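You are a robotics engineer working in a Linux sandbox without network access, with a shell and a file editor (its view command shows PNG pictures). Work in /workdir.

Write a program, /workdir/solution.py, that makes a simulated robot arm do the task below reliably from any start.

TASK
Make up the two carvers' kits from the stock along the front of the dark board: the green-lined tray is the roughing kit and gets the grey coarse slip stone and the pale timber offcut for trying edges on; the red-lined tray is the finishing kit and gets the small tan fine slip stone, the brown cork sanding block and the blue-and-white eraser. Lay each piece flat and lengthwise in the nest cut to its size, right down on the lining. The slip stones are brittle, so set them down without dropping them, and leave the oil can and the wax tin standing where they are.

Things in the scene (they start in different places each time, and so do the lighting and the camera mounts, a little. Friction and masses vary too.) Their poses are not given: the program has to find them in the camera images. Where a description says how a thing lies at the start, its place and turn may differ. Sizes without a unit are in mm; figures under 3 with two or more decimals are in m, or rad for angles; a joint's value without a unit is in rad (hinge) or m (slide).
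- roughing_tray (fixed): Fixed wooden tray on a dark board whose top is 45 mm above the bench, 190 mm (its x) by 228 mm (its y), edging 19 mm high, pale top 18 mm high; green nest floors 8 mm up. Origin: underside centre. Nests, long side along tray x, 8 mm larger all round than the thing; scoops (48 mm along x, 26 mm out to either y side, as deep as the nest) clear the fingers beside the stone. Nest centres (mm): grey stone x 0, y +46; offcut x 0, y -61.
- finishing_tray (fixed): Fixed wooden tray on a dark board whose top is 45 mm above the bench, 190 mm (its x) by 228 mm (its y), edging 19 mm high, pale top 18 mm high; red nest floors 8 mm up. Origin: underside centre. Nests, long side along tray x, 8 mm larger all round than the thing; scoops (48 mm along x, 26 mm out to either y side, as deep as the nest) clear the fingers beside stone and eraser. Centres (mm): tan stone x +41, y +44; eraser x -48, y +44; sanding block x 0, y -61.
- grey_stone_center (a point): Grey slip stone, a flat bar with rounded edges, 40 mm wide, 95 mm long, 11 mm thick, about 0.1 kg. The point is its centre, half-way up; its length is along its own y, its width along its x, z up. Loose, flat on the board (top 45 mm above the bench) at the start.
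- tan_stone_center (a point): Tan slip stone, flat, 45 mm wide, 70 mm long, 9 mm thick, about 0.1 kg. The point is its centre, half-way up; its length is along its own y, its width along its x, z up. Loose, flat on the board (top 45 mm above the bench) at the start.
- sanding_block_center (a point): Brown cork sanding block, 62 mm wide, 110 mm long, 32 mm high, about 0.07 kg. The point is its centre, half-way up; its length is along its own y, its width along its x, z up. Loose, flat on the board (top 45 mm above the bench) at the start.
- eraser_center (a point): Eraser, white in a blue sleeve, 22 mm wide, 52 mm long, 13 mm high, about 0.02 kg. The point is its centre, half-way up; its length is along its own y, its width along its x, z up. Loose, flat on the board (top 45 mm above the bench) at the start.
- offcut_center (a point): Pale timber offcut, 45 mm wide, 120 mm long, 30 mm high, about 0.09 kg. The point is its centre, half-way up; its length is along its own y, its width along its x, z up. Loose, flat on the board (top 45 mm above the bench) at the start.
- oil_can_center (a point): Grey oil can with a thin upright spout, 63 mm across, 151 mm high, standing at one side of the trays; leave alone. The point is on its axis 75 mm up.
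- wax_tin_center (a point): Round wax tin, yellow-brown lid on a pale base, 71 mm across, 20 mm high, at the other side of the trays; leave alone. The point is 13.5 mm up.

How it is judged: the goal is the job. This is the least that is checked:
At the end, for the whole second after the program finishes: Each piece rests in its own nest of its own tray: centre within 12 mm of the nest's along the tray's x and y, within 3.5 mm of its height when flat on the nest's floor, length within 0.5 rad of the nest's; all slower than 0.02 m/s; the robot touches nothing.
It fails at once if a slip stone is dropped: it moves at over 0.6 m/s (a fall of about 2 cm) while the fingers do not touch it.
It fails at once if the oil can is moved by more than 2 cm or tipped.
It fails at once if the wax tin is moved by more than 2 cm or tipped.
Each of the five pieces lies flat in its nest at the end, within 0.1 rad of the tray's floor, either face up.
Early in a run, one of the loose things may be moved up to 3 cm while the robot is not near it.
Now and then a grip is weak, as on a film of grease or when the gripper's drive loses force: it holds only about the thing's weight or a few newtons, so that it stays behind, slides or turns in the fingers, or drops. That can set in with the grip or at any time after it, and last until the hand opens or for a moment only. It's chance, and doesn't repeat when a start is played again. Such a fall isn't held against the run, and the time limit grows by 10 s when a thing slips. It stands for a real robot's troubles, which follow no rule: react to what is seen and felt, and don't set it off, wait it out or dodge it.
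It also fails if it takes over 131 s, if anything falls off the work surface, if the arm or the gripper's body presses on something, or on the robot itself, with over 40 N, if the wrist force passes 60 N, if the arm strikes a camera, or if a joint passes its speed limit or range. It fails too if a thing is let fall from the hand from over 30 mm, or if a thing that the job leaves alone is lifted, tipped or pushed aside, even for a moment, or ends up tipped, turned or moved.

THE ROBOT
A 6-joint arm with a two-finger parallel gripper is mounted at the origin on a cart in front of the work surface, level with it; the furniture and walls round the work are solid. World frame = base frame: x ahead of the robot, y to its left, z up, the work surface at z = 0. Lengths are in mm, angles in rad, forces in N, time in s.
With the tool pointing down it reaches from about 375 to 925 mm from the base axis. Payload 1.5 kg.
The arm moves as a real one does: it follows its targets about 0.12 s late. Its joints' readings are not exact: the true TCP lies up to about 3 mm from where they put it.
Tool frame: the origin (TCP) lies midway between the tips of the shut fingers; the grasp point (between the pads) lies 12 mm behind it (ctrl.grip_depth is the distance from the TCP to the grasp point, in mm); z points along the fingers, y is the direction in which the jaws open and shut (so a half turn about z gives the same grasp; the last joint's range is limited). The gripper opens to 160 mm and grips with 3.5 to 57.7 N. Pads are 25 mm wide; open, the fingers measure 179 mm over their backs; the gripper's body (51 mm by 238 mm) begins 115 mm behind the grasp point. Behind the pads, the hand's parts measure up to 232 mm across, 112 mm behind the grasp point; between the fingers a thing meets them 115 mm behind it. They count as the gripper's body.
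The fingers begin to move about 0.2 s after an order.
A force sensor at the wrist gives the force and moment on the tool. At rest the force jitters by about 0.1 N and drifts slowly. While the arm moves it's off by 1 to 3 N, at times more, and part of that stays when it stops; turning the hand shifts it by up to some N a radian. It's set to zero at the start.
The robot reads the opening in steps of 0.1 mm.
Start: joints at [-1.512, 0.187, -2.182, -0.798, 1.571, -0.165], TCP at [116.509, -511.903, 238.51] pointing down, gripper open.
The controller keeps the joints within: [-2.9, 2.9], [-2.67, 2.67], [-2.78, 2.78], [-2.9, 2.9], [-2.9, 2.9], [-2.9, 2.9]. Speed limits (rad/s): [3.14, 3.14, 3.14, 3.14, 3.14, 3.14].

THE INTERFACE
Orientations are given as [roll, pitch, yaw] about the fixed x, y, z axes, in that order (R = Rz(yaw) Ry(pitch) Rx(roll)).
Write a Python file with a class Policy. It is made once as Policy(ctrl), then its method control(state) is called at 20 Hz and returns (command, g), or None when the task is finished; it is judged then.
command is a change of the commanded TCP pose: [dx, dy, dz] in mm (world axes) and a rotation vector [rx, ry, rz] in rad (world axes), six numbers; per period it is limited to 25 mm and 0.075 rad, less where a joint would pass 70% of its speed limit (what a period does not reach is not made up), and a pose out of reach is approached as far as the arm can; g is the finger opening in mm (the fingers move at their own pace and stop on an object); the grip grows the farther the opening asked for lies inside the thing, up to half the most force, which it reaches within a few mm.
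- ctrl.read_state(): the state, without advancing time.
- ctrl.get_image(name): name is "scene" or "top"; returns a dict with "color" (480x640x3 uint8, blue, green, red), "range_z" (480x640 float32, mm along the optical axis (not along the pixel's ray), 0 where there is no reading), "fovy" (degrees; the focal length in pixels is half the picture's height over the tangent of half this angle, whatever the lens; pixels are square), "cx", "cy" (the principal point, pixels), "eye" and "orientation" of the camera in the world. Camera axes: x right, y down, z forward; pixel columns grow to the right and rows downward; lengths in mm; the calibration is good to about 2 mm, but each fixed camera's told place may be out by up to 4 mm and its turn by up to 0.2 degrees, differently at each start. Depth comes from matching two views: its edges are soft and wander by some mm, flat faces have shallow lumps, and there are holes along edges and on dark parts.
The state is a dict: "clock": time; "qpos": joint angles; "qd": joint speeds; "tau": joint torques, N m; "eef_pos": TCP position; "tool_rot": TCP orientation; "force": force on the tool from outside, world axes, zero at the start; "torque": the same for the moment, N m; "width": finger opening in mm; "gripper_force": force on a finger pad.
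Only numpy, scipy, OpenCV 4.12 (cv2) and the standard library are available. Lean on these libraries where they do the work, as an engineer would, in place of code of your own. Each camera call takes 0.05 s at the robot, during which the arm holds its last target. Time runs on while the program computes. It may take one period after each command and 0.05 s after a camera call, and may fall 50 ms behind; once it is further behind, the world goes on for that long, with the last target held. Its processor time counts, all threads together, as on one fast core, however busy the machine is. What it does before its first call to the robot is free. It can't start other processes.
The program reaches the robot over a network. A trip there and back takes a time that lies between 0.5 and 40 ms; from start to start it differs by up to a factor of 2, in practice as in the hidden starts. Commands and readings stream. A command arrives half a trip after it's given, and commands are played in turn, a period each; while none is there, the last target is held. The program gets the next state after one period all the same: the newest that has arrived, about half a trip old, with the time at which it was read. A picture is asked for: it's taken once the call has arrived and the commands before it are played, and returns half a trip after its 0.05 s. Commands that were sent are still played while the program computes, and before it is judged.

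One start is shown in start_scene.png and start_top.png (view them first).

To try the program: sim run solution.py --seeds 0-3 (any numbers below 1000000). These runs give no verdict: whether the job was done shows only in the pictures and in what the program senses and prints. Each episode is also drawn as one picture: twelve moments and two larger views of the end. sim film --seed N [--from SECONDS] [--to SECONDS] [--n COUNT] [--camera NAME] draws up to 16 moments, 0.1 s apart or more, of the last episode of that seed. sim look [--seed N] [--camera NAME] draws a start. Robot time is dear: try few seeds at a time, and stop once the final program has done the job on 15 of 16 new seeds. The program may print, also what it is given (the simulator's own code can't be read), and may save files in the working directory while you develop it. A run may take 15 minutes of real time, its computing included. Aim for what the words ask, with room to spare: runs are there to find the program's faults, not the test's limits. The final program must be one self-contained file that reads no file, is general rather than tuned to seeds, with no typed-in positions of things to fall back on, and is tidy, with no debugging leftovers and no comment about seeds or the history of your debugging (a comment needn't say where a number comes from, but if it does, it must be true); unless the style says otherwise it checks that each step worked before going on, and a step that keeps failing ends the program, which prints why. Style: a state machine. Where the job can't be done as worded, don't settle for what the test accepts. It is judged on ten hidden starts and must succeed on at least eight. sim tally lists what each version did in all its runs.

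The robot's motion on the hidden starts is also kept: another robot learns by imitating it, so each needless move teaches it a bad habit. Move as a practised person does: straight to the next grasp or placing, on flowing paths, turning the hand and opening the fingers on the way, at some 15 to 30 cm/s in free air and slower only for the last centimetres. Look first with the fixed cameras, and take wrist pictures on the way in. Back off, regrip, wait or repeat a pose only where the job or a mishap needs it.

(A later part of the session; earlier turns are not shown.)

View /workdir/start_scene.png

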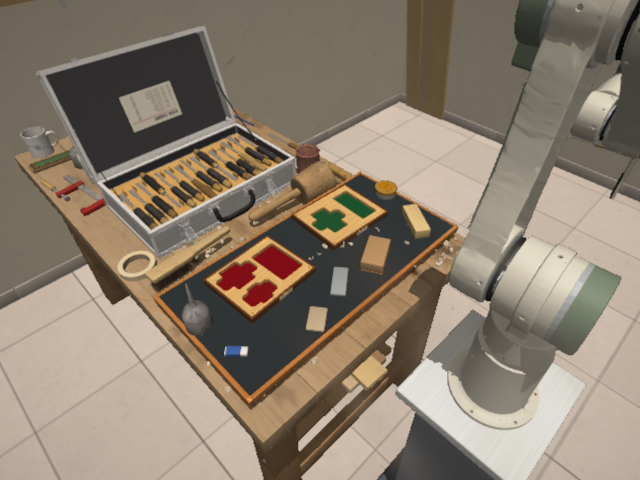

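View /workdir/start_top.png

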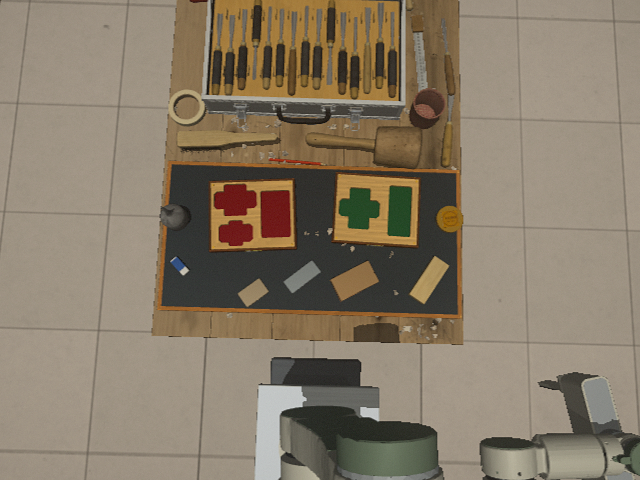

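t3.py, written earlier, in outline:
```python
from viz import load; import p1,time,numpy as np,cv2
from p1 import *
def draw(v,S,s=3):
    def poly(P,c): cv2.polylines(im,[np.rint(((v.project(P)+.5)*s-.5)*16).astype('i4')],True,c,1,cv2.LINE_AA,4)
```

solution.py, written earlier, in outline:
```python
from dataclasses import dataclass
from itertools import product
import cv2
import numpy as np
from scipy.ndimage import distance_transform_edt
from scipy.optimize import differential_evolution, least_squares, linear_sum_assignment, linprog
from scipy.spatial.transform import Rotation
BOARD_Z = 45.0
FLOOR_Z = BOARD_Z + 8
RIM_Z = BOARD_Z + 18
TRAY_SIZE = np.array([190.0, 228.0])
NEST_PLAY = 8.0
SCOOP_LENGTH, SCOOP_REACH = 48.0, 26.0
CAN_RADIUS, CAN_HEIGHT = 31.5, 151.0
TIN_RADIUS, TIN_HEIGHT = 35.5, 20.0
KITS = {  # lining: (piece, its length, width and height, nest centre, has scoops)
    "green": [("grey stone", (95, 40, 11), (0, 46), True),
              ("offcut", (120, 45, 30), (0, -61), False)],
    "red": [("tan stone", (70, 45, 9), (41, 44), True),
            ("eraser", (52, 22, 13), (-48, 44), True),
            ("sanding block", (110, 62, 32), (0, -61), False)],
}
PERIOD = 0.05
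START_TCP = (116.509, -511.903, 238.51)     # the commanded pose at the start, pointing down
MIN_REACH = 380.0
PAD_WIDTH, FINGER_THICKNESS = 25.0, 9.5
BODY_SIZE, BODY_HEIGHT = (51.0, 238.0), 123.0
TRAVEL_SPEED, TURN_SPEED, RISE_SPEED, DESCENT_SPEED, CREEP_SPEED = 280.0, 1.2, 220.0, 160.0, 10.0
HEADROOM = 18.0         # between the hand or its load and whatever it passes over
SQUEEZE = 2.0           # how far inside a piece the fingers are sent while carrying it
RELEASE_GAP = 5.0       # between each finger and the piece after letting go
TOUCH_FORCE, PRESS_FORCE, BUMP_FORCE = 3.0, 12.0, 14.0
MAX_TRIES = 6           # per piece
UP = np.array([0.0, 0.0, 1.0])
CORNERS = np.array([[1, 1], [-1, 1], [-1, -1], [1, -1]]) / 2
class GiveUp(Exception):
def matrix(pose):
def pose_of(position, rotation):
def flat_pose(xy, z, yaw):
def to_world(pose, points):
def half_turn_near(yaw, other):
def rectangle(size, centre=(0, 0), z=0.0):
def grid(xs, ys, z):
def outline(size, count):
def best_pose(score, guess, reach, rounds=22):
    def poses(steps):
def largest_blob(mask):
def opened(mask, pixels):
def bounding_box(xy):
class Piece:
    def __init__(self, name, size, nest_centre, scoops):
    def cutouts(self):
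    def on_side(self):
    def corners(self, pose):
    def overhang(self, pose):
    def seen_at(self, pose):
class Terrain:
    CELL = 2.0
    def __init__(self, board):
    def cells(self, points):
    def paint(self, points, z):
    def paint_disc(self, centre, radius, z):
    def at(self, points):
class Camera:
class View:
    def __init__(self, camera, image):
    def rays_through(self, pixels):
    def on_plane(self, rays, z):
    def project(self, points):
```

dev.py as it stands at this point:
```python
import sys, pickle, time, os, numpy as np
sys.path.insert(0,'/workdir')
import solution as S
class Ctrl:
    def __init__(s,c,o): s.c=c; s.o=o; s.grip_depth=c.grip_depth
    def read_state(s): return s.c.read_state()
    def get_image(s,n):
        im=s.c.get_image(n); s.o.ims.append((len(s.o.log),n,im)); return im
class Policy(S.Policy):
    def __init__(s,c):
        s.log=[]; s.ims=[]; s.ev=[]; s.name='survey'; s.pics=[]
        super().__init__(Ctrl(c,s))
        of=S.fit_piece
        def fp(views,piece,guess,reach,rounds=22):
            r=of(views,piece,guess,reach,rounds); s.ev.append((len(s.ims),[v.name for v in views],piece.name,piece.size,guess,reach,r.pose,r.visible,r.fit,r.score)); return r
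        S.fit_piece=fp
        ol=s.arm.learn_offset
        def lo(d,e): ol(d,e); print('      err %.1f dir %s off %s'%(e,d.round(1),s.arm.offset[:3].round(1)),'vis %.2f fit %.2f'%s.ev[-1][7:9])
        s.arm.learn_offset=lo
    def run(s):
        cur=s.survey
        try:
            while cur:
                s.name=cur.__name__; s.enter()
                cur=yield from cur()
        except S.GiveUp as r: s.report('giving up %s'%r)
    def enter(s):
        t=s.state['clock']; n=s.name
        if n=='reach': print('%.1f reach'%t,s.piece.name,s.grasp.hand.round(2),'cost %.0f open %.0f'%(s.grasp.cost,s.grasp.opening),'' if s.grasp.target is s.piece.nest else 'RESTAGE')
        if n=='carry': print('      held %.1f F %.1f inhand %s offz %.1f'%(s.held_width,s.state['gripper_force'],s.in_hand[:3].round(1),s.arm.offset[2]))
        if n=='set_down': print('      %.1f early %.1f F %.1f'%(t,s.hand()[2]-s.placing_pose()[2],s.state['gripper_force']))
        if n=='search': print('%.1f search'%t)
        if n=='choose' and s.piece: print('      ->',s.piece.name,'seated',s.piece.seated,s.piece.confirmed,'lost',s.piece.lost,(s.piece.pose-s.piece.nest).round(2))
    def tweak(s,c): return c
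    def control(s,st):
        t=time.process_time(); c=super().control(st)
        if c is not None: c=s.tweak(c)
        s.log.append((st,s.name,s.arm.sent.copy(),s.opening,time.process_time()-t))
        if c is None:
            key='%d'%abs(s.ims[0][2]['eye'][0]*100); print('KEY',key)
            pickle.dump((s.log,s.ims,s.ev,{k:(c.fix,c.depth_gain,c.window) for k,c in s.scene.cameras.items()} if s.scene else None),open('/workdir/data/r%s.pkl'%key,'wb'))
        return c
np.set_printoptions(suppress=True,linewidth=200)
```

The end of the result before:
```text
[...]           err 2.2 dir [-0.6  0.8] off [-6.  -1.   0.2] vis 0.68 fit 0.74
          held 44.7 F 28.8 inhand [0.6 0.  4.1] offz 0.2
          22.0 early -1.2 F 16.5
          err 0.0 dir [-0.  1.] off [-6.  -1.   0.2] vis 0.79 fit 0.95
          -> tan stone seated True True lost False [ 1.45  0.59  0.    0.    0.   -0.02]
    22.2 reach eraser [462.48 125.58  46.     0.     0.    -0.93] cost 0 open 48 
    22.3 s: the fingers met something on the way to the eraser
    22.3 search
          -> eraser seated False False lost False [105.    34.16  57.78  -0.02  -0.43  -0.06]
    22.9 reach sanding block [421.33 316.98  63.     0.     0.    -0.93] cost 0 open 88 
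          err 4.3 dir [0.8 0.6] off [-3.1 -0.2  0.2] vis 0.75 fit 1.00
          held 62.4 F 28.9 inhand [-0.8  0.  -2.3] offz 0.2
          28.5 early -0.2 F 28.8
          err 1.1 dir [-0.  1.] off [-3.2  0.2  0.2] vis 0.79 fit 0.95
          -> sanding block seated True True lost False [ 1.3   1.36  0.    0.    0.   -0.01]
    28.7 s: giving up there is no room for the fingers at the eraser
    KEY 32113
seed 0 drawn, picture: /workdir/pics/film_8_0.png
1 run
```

```bash
cd /workdir; cat > show.py <<'E'
import sys,pickle,numpy as np,cv2
import solution as S
from t3 import tile
def views(key):
    log,ims,ev,cams=pickle.load(open('data/r%s.pkl'%key,'rb'))
    return log,ims,ev,{k:S.Camera(k,*v) for k,v in cams.items()}
def crop(v,size,poses,s=5,r=38):
    c=np.rint(v.project(poses[0][None,:3])[0]).astype(int)
    im=cv2.getRectSubPix(v.colour.astype('u1'),(2*r+1,2*r+1),(float(c[0]),float(c[1])))
    im=cv2.resize(im,None,fx=s,fy=s,interpolation=cv2.INTER_CUBIC)
    for p,col in zip(poses,[(255,0,255),(255,255,0)]):
        P=v.project(S.to_world(p,S.rectangle(size,z=size[2]/2)))-c+r
        cv2.polylines(im,[np.rint(((P+.5)*s-.5)*16).astype('i4')],True,col,1,cv2.LINE_AA,4)
    return im
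if __name__=='__main__':
    log,ims,ev,cams=views(sys.argv[1]); t0,t1=map(float,sys.argv[2:4]); out=[]
    for n,vs,name,size,guess,reach,pose,vis,fit,score in ev:
        t=log[min(ims[n-1][0],len(log)-1)][0]['clock']
        if n<=2 or not t0<=t<=t1 or (not any(reach) and fit>.85) : continue
        if len(sys.argv)>4 and sys.argv[4] not in name: continue
        for k,vn in enumerate(vs):
            v=S.View(cams[vn],ims[n-len(vs)+k][2]); im=crop(v,size,[pose],4)
            cv2.putText(im,'%.1f %s r%d v%.2f f%.2f s%.2f'%(t,name[:5],reach[0]+100*(reach[2]>0),vis,fit,score),(2,14),0,.45,(255,255,255),1); out.append(im)
    cv2.imwrite('a.png',tile(out[:36],6)); print(len(out))
E
python3 show.py 32113 0 30; cat > lg.py <<'E'
import sys,pickle,numpy as np
np.set_printoptions(precision=1,suppress=True,linewidth=200)
log=pickle.load(open('data/r%s.pkl'%sys.argv[1],'rb'))[0]; t0,t1=map(float,sys.argv[2:4]); pv=None
for st,n,sent,g,dt in log:
    if t0<=st['clock']<=t1:
        v=0 if pv is None else np.linalg.norm(st['eef_pos']-pv['eef_pos'])/max(st['clock']-pv['clock'],1e-3)
        print('%.2f %-8s'%(st['clock'],n[:8]),sent[:3],st['eef_pos'],'v%3.0f'%v,st['force'],'%.1f %.1f %.1f'%(g,st['width'],st['gripper_force']),'%.0fms'%(dt*1000))
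    pv=st
E
python3 lg.py 32113 1.5 6.0;python3 lg.py 32113 21.3 22.6
```

View /workdir/a.png

```text
114
1.54 reach    [ 306.5 -375.3  173.1] [ 274.7 -397.   200.6] v281 [-1.6  0.4 -0.2] 71.0 71.0 0.0 0ms
1.59 reach    [ 315.8 -368.6  165.1] [ 283.9 -390.2  192.3] v281 [-1.8  0.4  0.3] 71.0 71.0 0.0 0ms
1.64 reach    [ 325.  -362.   157.1] [ 293.1 -383.6  184.2] v279 [-0.9 -0.3  1.1] 71.0 71.0 0.0 0ms
1.69 reach    [ 334.3 -355.3  149.1] [ 302.4 -377.   176.2] v278 [-1.5 -0.8 -0.6] 71.0 71.0 0.0 0ms
1.74 reach    [ 343.6 -348.6  141.1] [ 311.7 -370.5  168.2] v278 [-1.1 -0.3  0.1] 71.0 71.0 0.0 0ms
1.79 reach    [ 352.8 -342.   133.1] [ 321.  -363.9  160.2] v278 [-2.3 -0.2 -0.6] 71.0 71.0 0.0 0ms
1.84 reach    [ 362.1 -335.3  125.1] [ 330.3 -357.4  152.1] v278 [-1.5 -0.7 -0.3] 71.0 71.0 0.0 0ms
1.89 reach    [ 371.4 -328.6  125. ] [ 339.5 -350.8  144.1] v278 [-0.6 -0.6  0.2] 71.0 71.0 0.0 102ms
2.06 reach    [ 380.7 -321.9  124.4] [ 359.4 -332.3  122.3] v209 [-1.4  0.7 -2.9] 71.0 71.0 0.0 0ms
2.11 reach    [ 389.7 -315.4  122.9] [ 361.4 -332.7  122.8] v 41 [-4.2 -3.  -0.5] 71.0 71.0 0.0 0ms
2.16 reach    [ 397.9 -309.4  120.1] [ 367.4 -329.9  124.1] v136 [-3.9 -2.2 -0.3] 71.0 71.0 0.0 0ms
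2.21 reach    [ 404.6 -304.6  116. ] [ 376.3 -324.8  124.8] v206 [-3.2 -1.1  0.5] 71.0 71.0 0.0 0ms
2.26 reach    [ 409.5 -301.   110.5] [ 385.5 -319.3  124.5] v213 [-1.3 -1.2  1.4] 71.0 71.0 0.0 0ms
2.31 reach    [ 412.  -299.2  104. ] [ 394.3 -313.2  122.5] v218 [-0.9 -0.   1.4] 71.0 71.0 0.0 0ms
2.36 reach    [ 412.5 -298.8   96.7] [ 401.8 -307.9  119.2] v195 [-1.1 -0.2  0.4] 71.0 71.0 0.0 0ms
2.41 reach    [ 412.5 -298.8   89.2] [ 407.7 -303.9  114.6] v170 [ 0.1 -0.4  0.6] 71.0 71.0 0.0 0ms
2.46 reach    [ 412.5 -298.8   81.9] [ 411.3 -301.2  108.4] v152 [-0.3 -0.2  0.3] 71.0 71.0 0.0 1ms
2.51 reach    [ 412.5 -298.8   75.4] [ 412.8 -300.   101.3] v148 [-1.6 -0.9 -0.4] 71.0 71.0 0.0 0ms
2.56 reach    [ 412.5 -298.8   70. ] [ 413.4 -300.    93.9] v149 [-1.1 -1.2  0.4] 71.0 71.0 0.0 0ms
2.61 reach    [ 412.5 -298.8   65.9] [ 413.3 -299.9   86.2] v153 [-1.4 -1.6 -0.4] 71.0 71.0 0.0 0ms
2.66 reach    [ 412.5 -298.8   63.1] [ 412.9 -299.6   78.8] v148 [-1.7 -1.2 -0.7] 71.0 71.0 0.0 0ms
2.71 reach    [ 412.5 -298.8   61.7] [ 412.6 -299.2   72.5] v127 [-1.7 -0.9 -1.4] 71.0 71.0 0.0 0ms
2.76 reach    [ 412.5 -298.8   61.1] [ 412.3 -299.    67.5] v100 [-1.2 -0.7 -1.5] 71.0 71.0 0.0 0ms
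2.81 reach    [ 412.5 -298.8   61. ] [ 412.3 -298.9   64.1] v 69 [-1.6 -1.3 -1.2] 71.0 71.0 0.0 0ms
2.86 reach    [ 412.5 -298.8   61. ] [ 412.3 -299.    62.2] v 38 [-1.7 -1.3 -0.7] 71.0 71.0 0.0 0ms
2.91 reach    [ 412.5 -298.8   61. ] [ 412.5 -299.1   61.5] v 14 [-1.4 -1.5 -0.6] 71.0 71.0 0.0 0ms
2.96 reach    [ 412.5 -298.8   61. ] [ 412.8 -299.4   61.6] v  7 [-1.5 -1.1 -0.1] 71.0 71.0 0.0 1ms
3.01 grip     [ 412.5 -298.8   61. ] [ 413.  -299.6   62. ] v 10 [-1.6 -1.3  0.2] 39.0 71.0 0.0 0ms
3.06 grip     [ 412.5 -298.8   61. ] [ 413.1 -299.6   62. ] v  2 [-1.3 -1.3 -0.2] 39.0 71.0 0.0 0ms
3.11 grip     [ 412.5 -298.8   61. ] [ 412.9 -299.5   61.9] v  5 [-1.3 -0.9 -0.3] 39.0 71.0 0.0 0ms
3.16 grip     [ 412.5 -298.8   61. ] [ 412.9 -299.4   61.9] v  2 [-1.4 -1.2 -0.5] 39.0 71.0 0.0 0ms
3.21 grip     [ 412.5 -298.8   61. ] [ 412.8 -299.4   61.9] v  1 [-1.5 -1.3 -0.4] 39.0 71.0 0.0 0ms
3.26 grip     [ 412.5 -298.8   61. ] [ 412.8 -299.4   61.9] v  1 [-1.4 -1.2 -0.1] 39.0 67.7 0.0 0ms
3.31 grip     [ 412.5 -298.8   61. ] [ 412.8 -299.3   61.7] v  3 [-1.4 -1.3 -0.4] 39.0 59.9 0.0 0ms
3.36 grip     [ 412.5 -298.8   61. ] [ 412.7 -299.2   61.6] v  4 [-1.7 -1.4 -0.3] 39.0 50.6 0.0 0ms
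3.41 grip     [ 412.5 -298.8   61. ] [ 412.7 -299.2   61.5] v  2 [-2.  -1.3  0.8] 39.0 45.3 28.3 0ms
3.46 grip     [ 412.5 -298.8   61. ] [ 412.7 -299.2   61.5] v  1 [-2.1 -0.8  1.9] 43.3 45.3 28.3 0ms
3.51 carry    [ 412.5 -298.8   61.4] [ 412.7 -299.2   61.5] v  1 [-2.2 -0.8  1.9] 43.3 45.3 28.3 29ms
3.62 carry    [ 412.6 -298.8   64. ] [ 412.8 -299.3   61.5] v  1 [-2.4 -0.7  2.9] 43.3 45.3 28.3 0ms
3.67 carry    [ 413.2 -298.3   69.9] [ 412.8 -299.3   61.5] v  0 [-2.3 -0.9  2.4] 43.3 45.3 28.3 0ms
3.73 carry    [ 415.3 -296.8   78.5] [ 412.7 -299.1   61.5] v  4 [-1.2 -1.9 -0. ] 43.3 45.3 28.3 0ms
3.77 carry    [ 419.6 -293.6   88. ] [ 411.4 -297.8   61.9] v 38 [-1.7 -1.9 -2.6] 43.3 45.3 28.3 0ms
3.83 carry    [ 426.5 -288.6   96. ] [ 410.4 -296.    65. ] v 73 [-2.2 -1.5 -3.8] 43.3 45.3 28.3 0ms
3.88 carry    [ 435.5 -282.   101. ] [ 411.5 -294.4   71.8] v142 [-2.7 -1.6 -2.5] 43.3 45.3 28.3 0ms
3.92 carry    [ 446.2 -274.2  102.8] [ 415.5 -292.3   81. ] v204 [-3.8 -1.8 -1.9] 43.3 45.3 28.3 0ms
3.98 carry    [ 457.5 -266.   103. ] [ 422.5 -289.2   90.7] v247 [-3.3 -2.5  0. ] 43.3 45.3 28.3 0ms
4.03 carry    [ 468.8 -257.7  103. ] [ 431.9 -284.5   98.5] v263 [-2.9 -1.6  1.4] 43.3 45.3 28.3 0ms
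4.08 carry    [ 480.1 -249.4  103. ] [ 442.5 -277.9  103. ] v265 [-1.6 -2.4  1.8] 43.3 45.3 28.3 0ms
4.12 carry    [ 491.4 -241.2  103. ] [ 453.1 -269.7  104.1] v269 [-1.5 -2.6 -0.3] 43.3 45.3 28.3 0ms
4.17 carry    [ 502.7 -232.9  103. ] [ 463.5 -260.9  103.8] v274 [-2.  -2.  -0.8] 43.3 45.3 28.3 0ms
4.22 carry    [ 514.  -224.7  103. ] [ 474.5 -252.1  103.3] v280 [-1.3 -1.9 -0.6] 43.3 45.3 28.3 0ms
4.28 carry    [ 525.3 -216.4  103. ] [ 485.5 -243.6  102.8] v278 [-1.5 -1.1 -0.5] 43.3 45.3 28.3 0ms
4.33 carry    [ 536.6 -208.2  103. ] [ 496.6 -235.2  102.5] v279 [-2.3 -0.9 -1.1] 43.3 45.3 28.3 0ms
4.38 carry    [ 547.9 -199.9  103. ] [ 507.8 -226.9  102.3] v280 [-2.3 -0.  -0.9] 43.3 45.3 28.3 1ms
4.42 carry    [ 559.2 -191.6  103. ] [ 519.1 -218.6  102.2] v279 [-2.2 -0.9 -1.2] 43.3 45.3 28.3 0ms
4.47 carry    [ 570.5 -183.4  103. ] [ 530.3 -210.3  102. ] v279 [-1.3 -0.1 -1.8] 43.3 45.3 28.3 0ms
4.53 carry    [ 581.7 -175.3  102.8] [ 541.5 -202.   101.9] v279 [-1.2 -0.1 -1.3] 43.3 45.3 28.3 0ms
4.58 carry    [ 591.8 -167.9  101.8] [ 552.7 -193.8  101.8] v278 [-1.6 -0.5 -1.6] 43.3 45.3 28.3 0ms
4.62 carry    [ 600.1 -161.8   99.5] [ 563.9 -185.5  101.6] v278 [-0.8 -1.3 -1.1] 43.3 45.3 28.3 0ms
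4.67 carry    [ 605.9 -157.6   95.8] [ 575.1 -177.4  101.5] v277 [-1.2 -1.2 -0.9] 43.3 45.3 28.3 0ms
4.72 carry    [ 609.3 -155.1   91.2] [ 585.9 -169.8  101. ] v265 [-0.6 -0.  -0.6] 43.3 45.3 28.3 0ms
4.78 carry    [ 610.7 -154.1   86.1] [ 595.4 -163.2   99.7] v232 [-0.6 -0.3  0.1] 43.3 45.3 28.3 0ms
4.83 carry    [ 610.9 -153.9   81.3] [ 602.5 -158.1   96.9] v184 [ 0.3  0.5 -0.3] 43.3 45.3 28.3 0ms
4.88 carry    [ 610.9 -153.9   77.4] [ 606.6 -154.6   92.4] v140 [ 0.1  0.1 -0.3] 43.3 45.3 28.3 0ms
4.92 carry    [ 610.9 -153.9   74.6] [ 608.1 -152.6   86.8] v123 [-0.4  0.6 -0.8] 43.3 45.3 28.3 0ms
4.97 carry    [ 610.9 -153.9   72.9] [ 608.2 -152.    81.3] v112 [-1.1 -0.3 -1.7] 43.3 45.3 28.3 0ms
5.03 carry    [ 610.9 -153.9   72.1] [ 607.8 -152.3   76.5] v 96 [-1.4 -0.7 -1.9] 43.3 45.3 28.3 0ms
5.08 carry    [ 610.9 -153.9   71.6] [ 607.7 -152.5   73.1] v 68 [-1.7 -1.3 -2.3] 43.3 45.3 28.3 0ms
5.12 carry    [ 610.9 -153.9   71.1] [ 608.2 -152.3   71.3] v 38 [-2.1 -0.3 -2.1] 43.3 45.3 28.3 0ms
5.17 carry    [ 610.9 -153.9   70.6] [ 608.9 -152.7   70.8] v 20 [-1.9 -0.9 -1.4] 43.3 45.3 28.3 0ms
5.22 carry    [ 610.9 -153.9   70.1] [ 609.9 -153.3   71.1] v 23 [-1.3 -1.  -0.9] 43.3 45.3 28.3 0ms
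5.28 carry    [ 610.9 -153.9   69.6] [ 610.7 -153.6   71.4] v 19 [-1.4 -0.8 -0.8] 43.3 45.3 28.3 0ms
5.33 carry    [ 610.9 -153.9   69.1] [ 611.1 -153.8   71.4] v  9 [-1.2 -0.4 -1.1] 43.3 45.3 28.3 0ms
5.38 carry    [ 610.9 -153.9   68.6] [ 611.1 -153.9   71. ] v  8 [-1.5 -0.3 -0.9] 43.3 45.3 28.3 0ms
5.42 carry    [ 610.9 -153.9   68.1] [ 611.1 -153.9   70.4] v 12 [-1.5 -0.6 -1. ] 43.3 45.3 28.3 0ms
5.47 carry    [ 610.9 -153.9   67.6] [ 611.  -153.8   69.8] v 13 [-1.6 -0.5 -1. ] 43.3 45.3 28.3 0ms
5.53 carry    [ 610.9 -153.9   67.1] [ 611.  -153.8   69.2] v 12 [-1.6 -0.8 -0.3] 43.3 45.3 28.3 0ms
5.58 carry    [ 610.9 -153.9   66.6] [ 611.5 -154.1   69.1] v 11 [-2.  -0.3  1.7] 43.3 45.3 28.3 0ms
5.62 release  [ 610.9 -153.9   69.1] [ 612.  -154.3   69.1] v 12 [-2.9  0.1  4.5] 55.3 45.3 28.3 0ms
5.67 release  [ 610.9 -153.9   69.1] [ 612.5 -154.5   69.1] v 11 [-3.  -0.   7.5] 55.3 45.3 28.3 31ms
5.78 release  [ 610.9 -153.9   69.1] [ 612.3 -154.5   69.1] v  1 [-0.6 -1.1  1.8] 55.3 45.3 28.3 0ms
5.83 release  [ 610.9 -153.9   69.1] [ 611.8 -154.2   69.1] v 12 [-1.2 -0.6  0.9] 55.3 45.3 28.3 0ms
5.88 search   [ 610.9 -153.9   69.5] [ 611.4 -154.    68.9] v 11 [-1.2 -0.6  0.2] 55.3 49.7 0.0 1ms
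5.93 search   [ 610.9 -153.9   72.2] [ 610.9 -153.9   68.6] v 12 [-1.5 -0.4 -0.5] 55.3 53.3 0.0 0ms
5.98 search   [ 610.9 -153.9   78. ] [ 611.  -153.9   68.7] v  3 [-1.4 -0.6 -0.1] 55.3 54.6 0.0 0ms
21.31 carry    [657.  231.   55.8] [652.5 229.9  57.8] v 90 [-2.2 -0.8 -2.5] 42.7 44.9 16.0 0ms
21.36 carry    [657.  231.   55.3] [652.7 230.   55.1] v 53 [-1.6 -0.8 -1.5] 42.7 44.9 16.0 0ms
21.41 carry    [657.  231.   54.8] [653.4 230.5  54.2] v 26 [-1.7  0.2 -1.5] 42.7 44.9 16.0 0ms
21.46 carry    [657.  231.   54.3] [654.6 230.7  54.4] v 25 [-1.8 -0.1 -1.6] 42.7 44.9 16.0 0ms
21.51 carry    [657.  231.   53.8] [655.9 230.7  55. ] v 29 [-1.5 -0.5 -1.2] 42.7 44.9 16.0 0ms
21.56 carry    [657.  231.   53.3] [656.7 231.   55.4] v 19 [-1.3 -0.5 -1. ] 42.7 44.9 16.0 0ms
21.61 carry    [657.  231.   52.8] [657.  231.2  55.2] v  8 [-1.5 -0.3 -1.1] 42.7 44.9 16.0 0ms
21.66 carry    [657.  231.   52.3] [657.  231.1  54.7] v 11 [-1.5 -0.3 -1.3] 42.7 44.9 16.0 0ms
21.71 carry    [657.  231.   51.8] [656.9 231.   54. ] v 15 [-1.5 -0.8 -1.3] 42.7 44.9 16.0 0ms
21.76 carry    [657.  231.   51.3] [656.8 231.1  53.3] v 14 [-1.4 -0.2 -0.9] 42.7 44.9 16.0 0ms
21.81 carry    [657.  231.   50.8] [656.8 231.1  52.6] v 13 [-1.4 -0.2 -0.9] 42.7 44.9 16.0 0ms
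21.86 carry    [657.  231.   50.3] [657.1 231.2  52.4] v  8 [-2.1 -0.8  1.2] 42.7 44.9 16.0 0ms
21.91 carry    [657.  231.   49.8] [657.6 231.2  52.2] v  9 [-1.8 -0.8  1.7] 42.7 44.9 16.0 0ms
21.96 release  [657.  231.   52.1] [658.  231.4  52.1] v  9 [-1.9 -0.2  3. ] 54.7 44.9 16.5 0ms
22.01 release  [657.  231.   52.1] [658.4 231.5  52.1] v 10 [-2.2 -0.6  5.4] 54.7 44.9 16.6 22ms
22.12 release  [657.  231.   52.1] [658.3 231.5  52.1] v  2 [-1.2 -0.6  2.8] 54.7 44.9 15.6 0ms
22.17 release  [657.  231.   52.1] [657.9 231.4  52.1] v  8 [-1.4 -0.5  2.1] 54.7 44.9 15.8 0ms
22.22 reach    [657.  231.   52.5] [658.  229.4  52.3] v 39 [-6.1 -6.8  9. ] 54.7 49.2 4.6 3ms
22.27 reach    [657.  231.   60.3] [658.1 227.7  52.3] v 35 [-10.   -9.   13.4] 54.7 52.8 6.7 0ms
22.32 search   [657.  231.   60.7] [658.1 227.1  52.4] v 12 [-7.8 -8.7 10.6] 54.7 54.0 5.3 1ms
22.37 search   [657.  231.   63.1] [657.  229.8  52.6] v 60 [-1.1  4.8 -1.1] 54.7 54.5 0.0 0ms
22.42 search   [657.  231.   68.8] [654.9 230.4  54.3] v 55 [-4.1  0.2 -2.7] 54.7 54.7 0.0 0ms
22.47 search   [657.  231.   77.5] [656.6 230.8  58.8] v 97 [-1.6  0.3  0.2] 54.7 54.7 0.0 0ms
22.52 search   [657.  231.   87.8] [657.5 229.8  62.7] v 82 [-0.4 -0.9  0.8] 54.7 54.7 0.0 0ms
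22.57 search   [657.  231.   97.5] [655.8 229.7  65.8] v 71 [-1.4 -1.3 -1.6] 54.7 54.7 0.0 0ms
```

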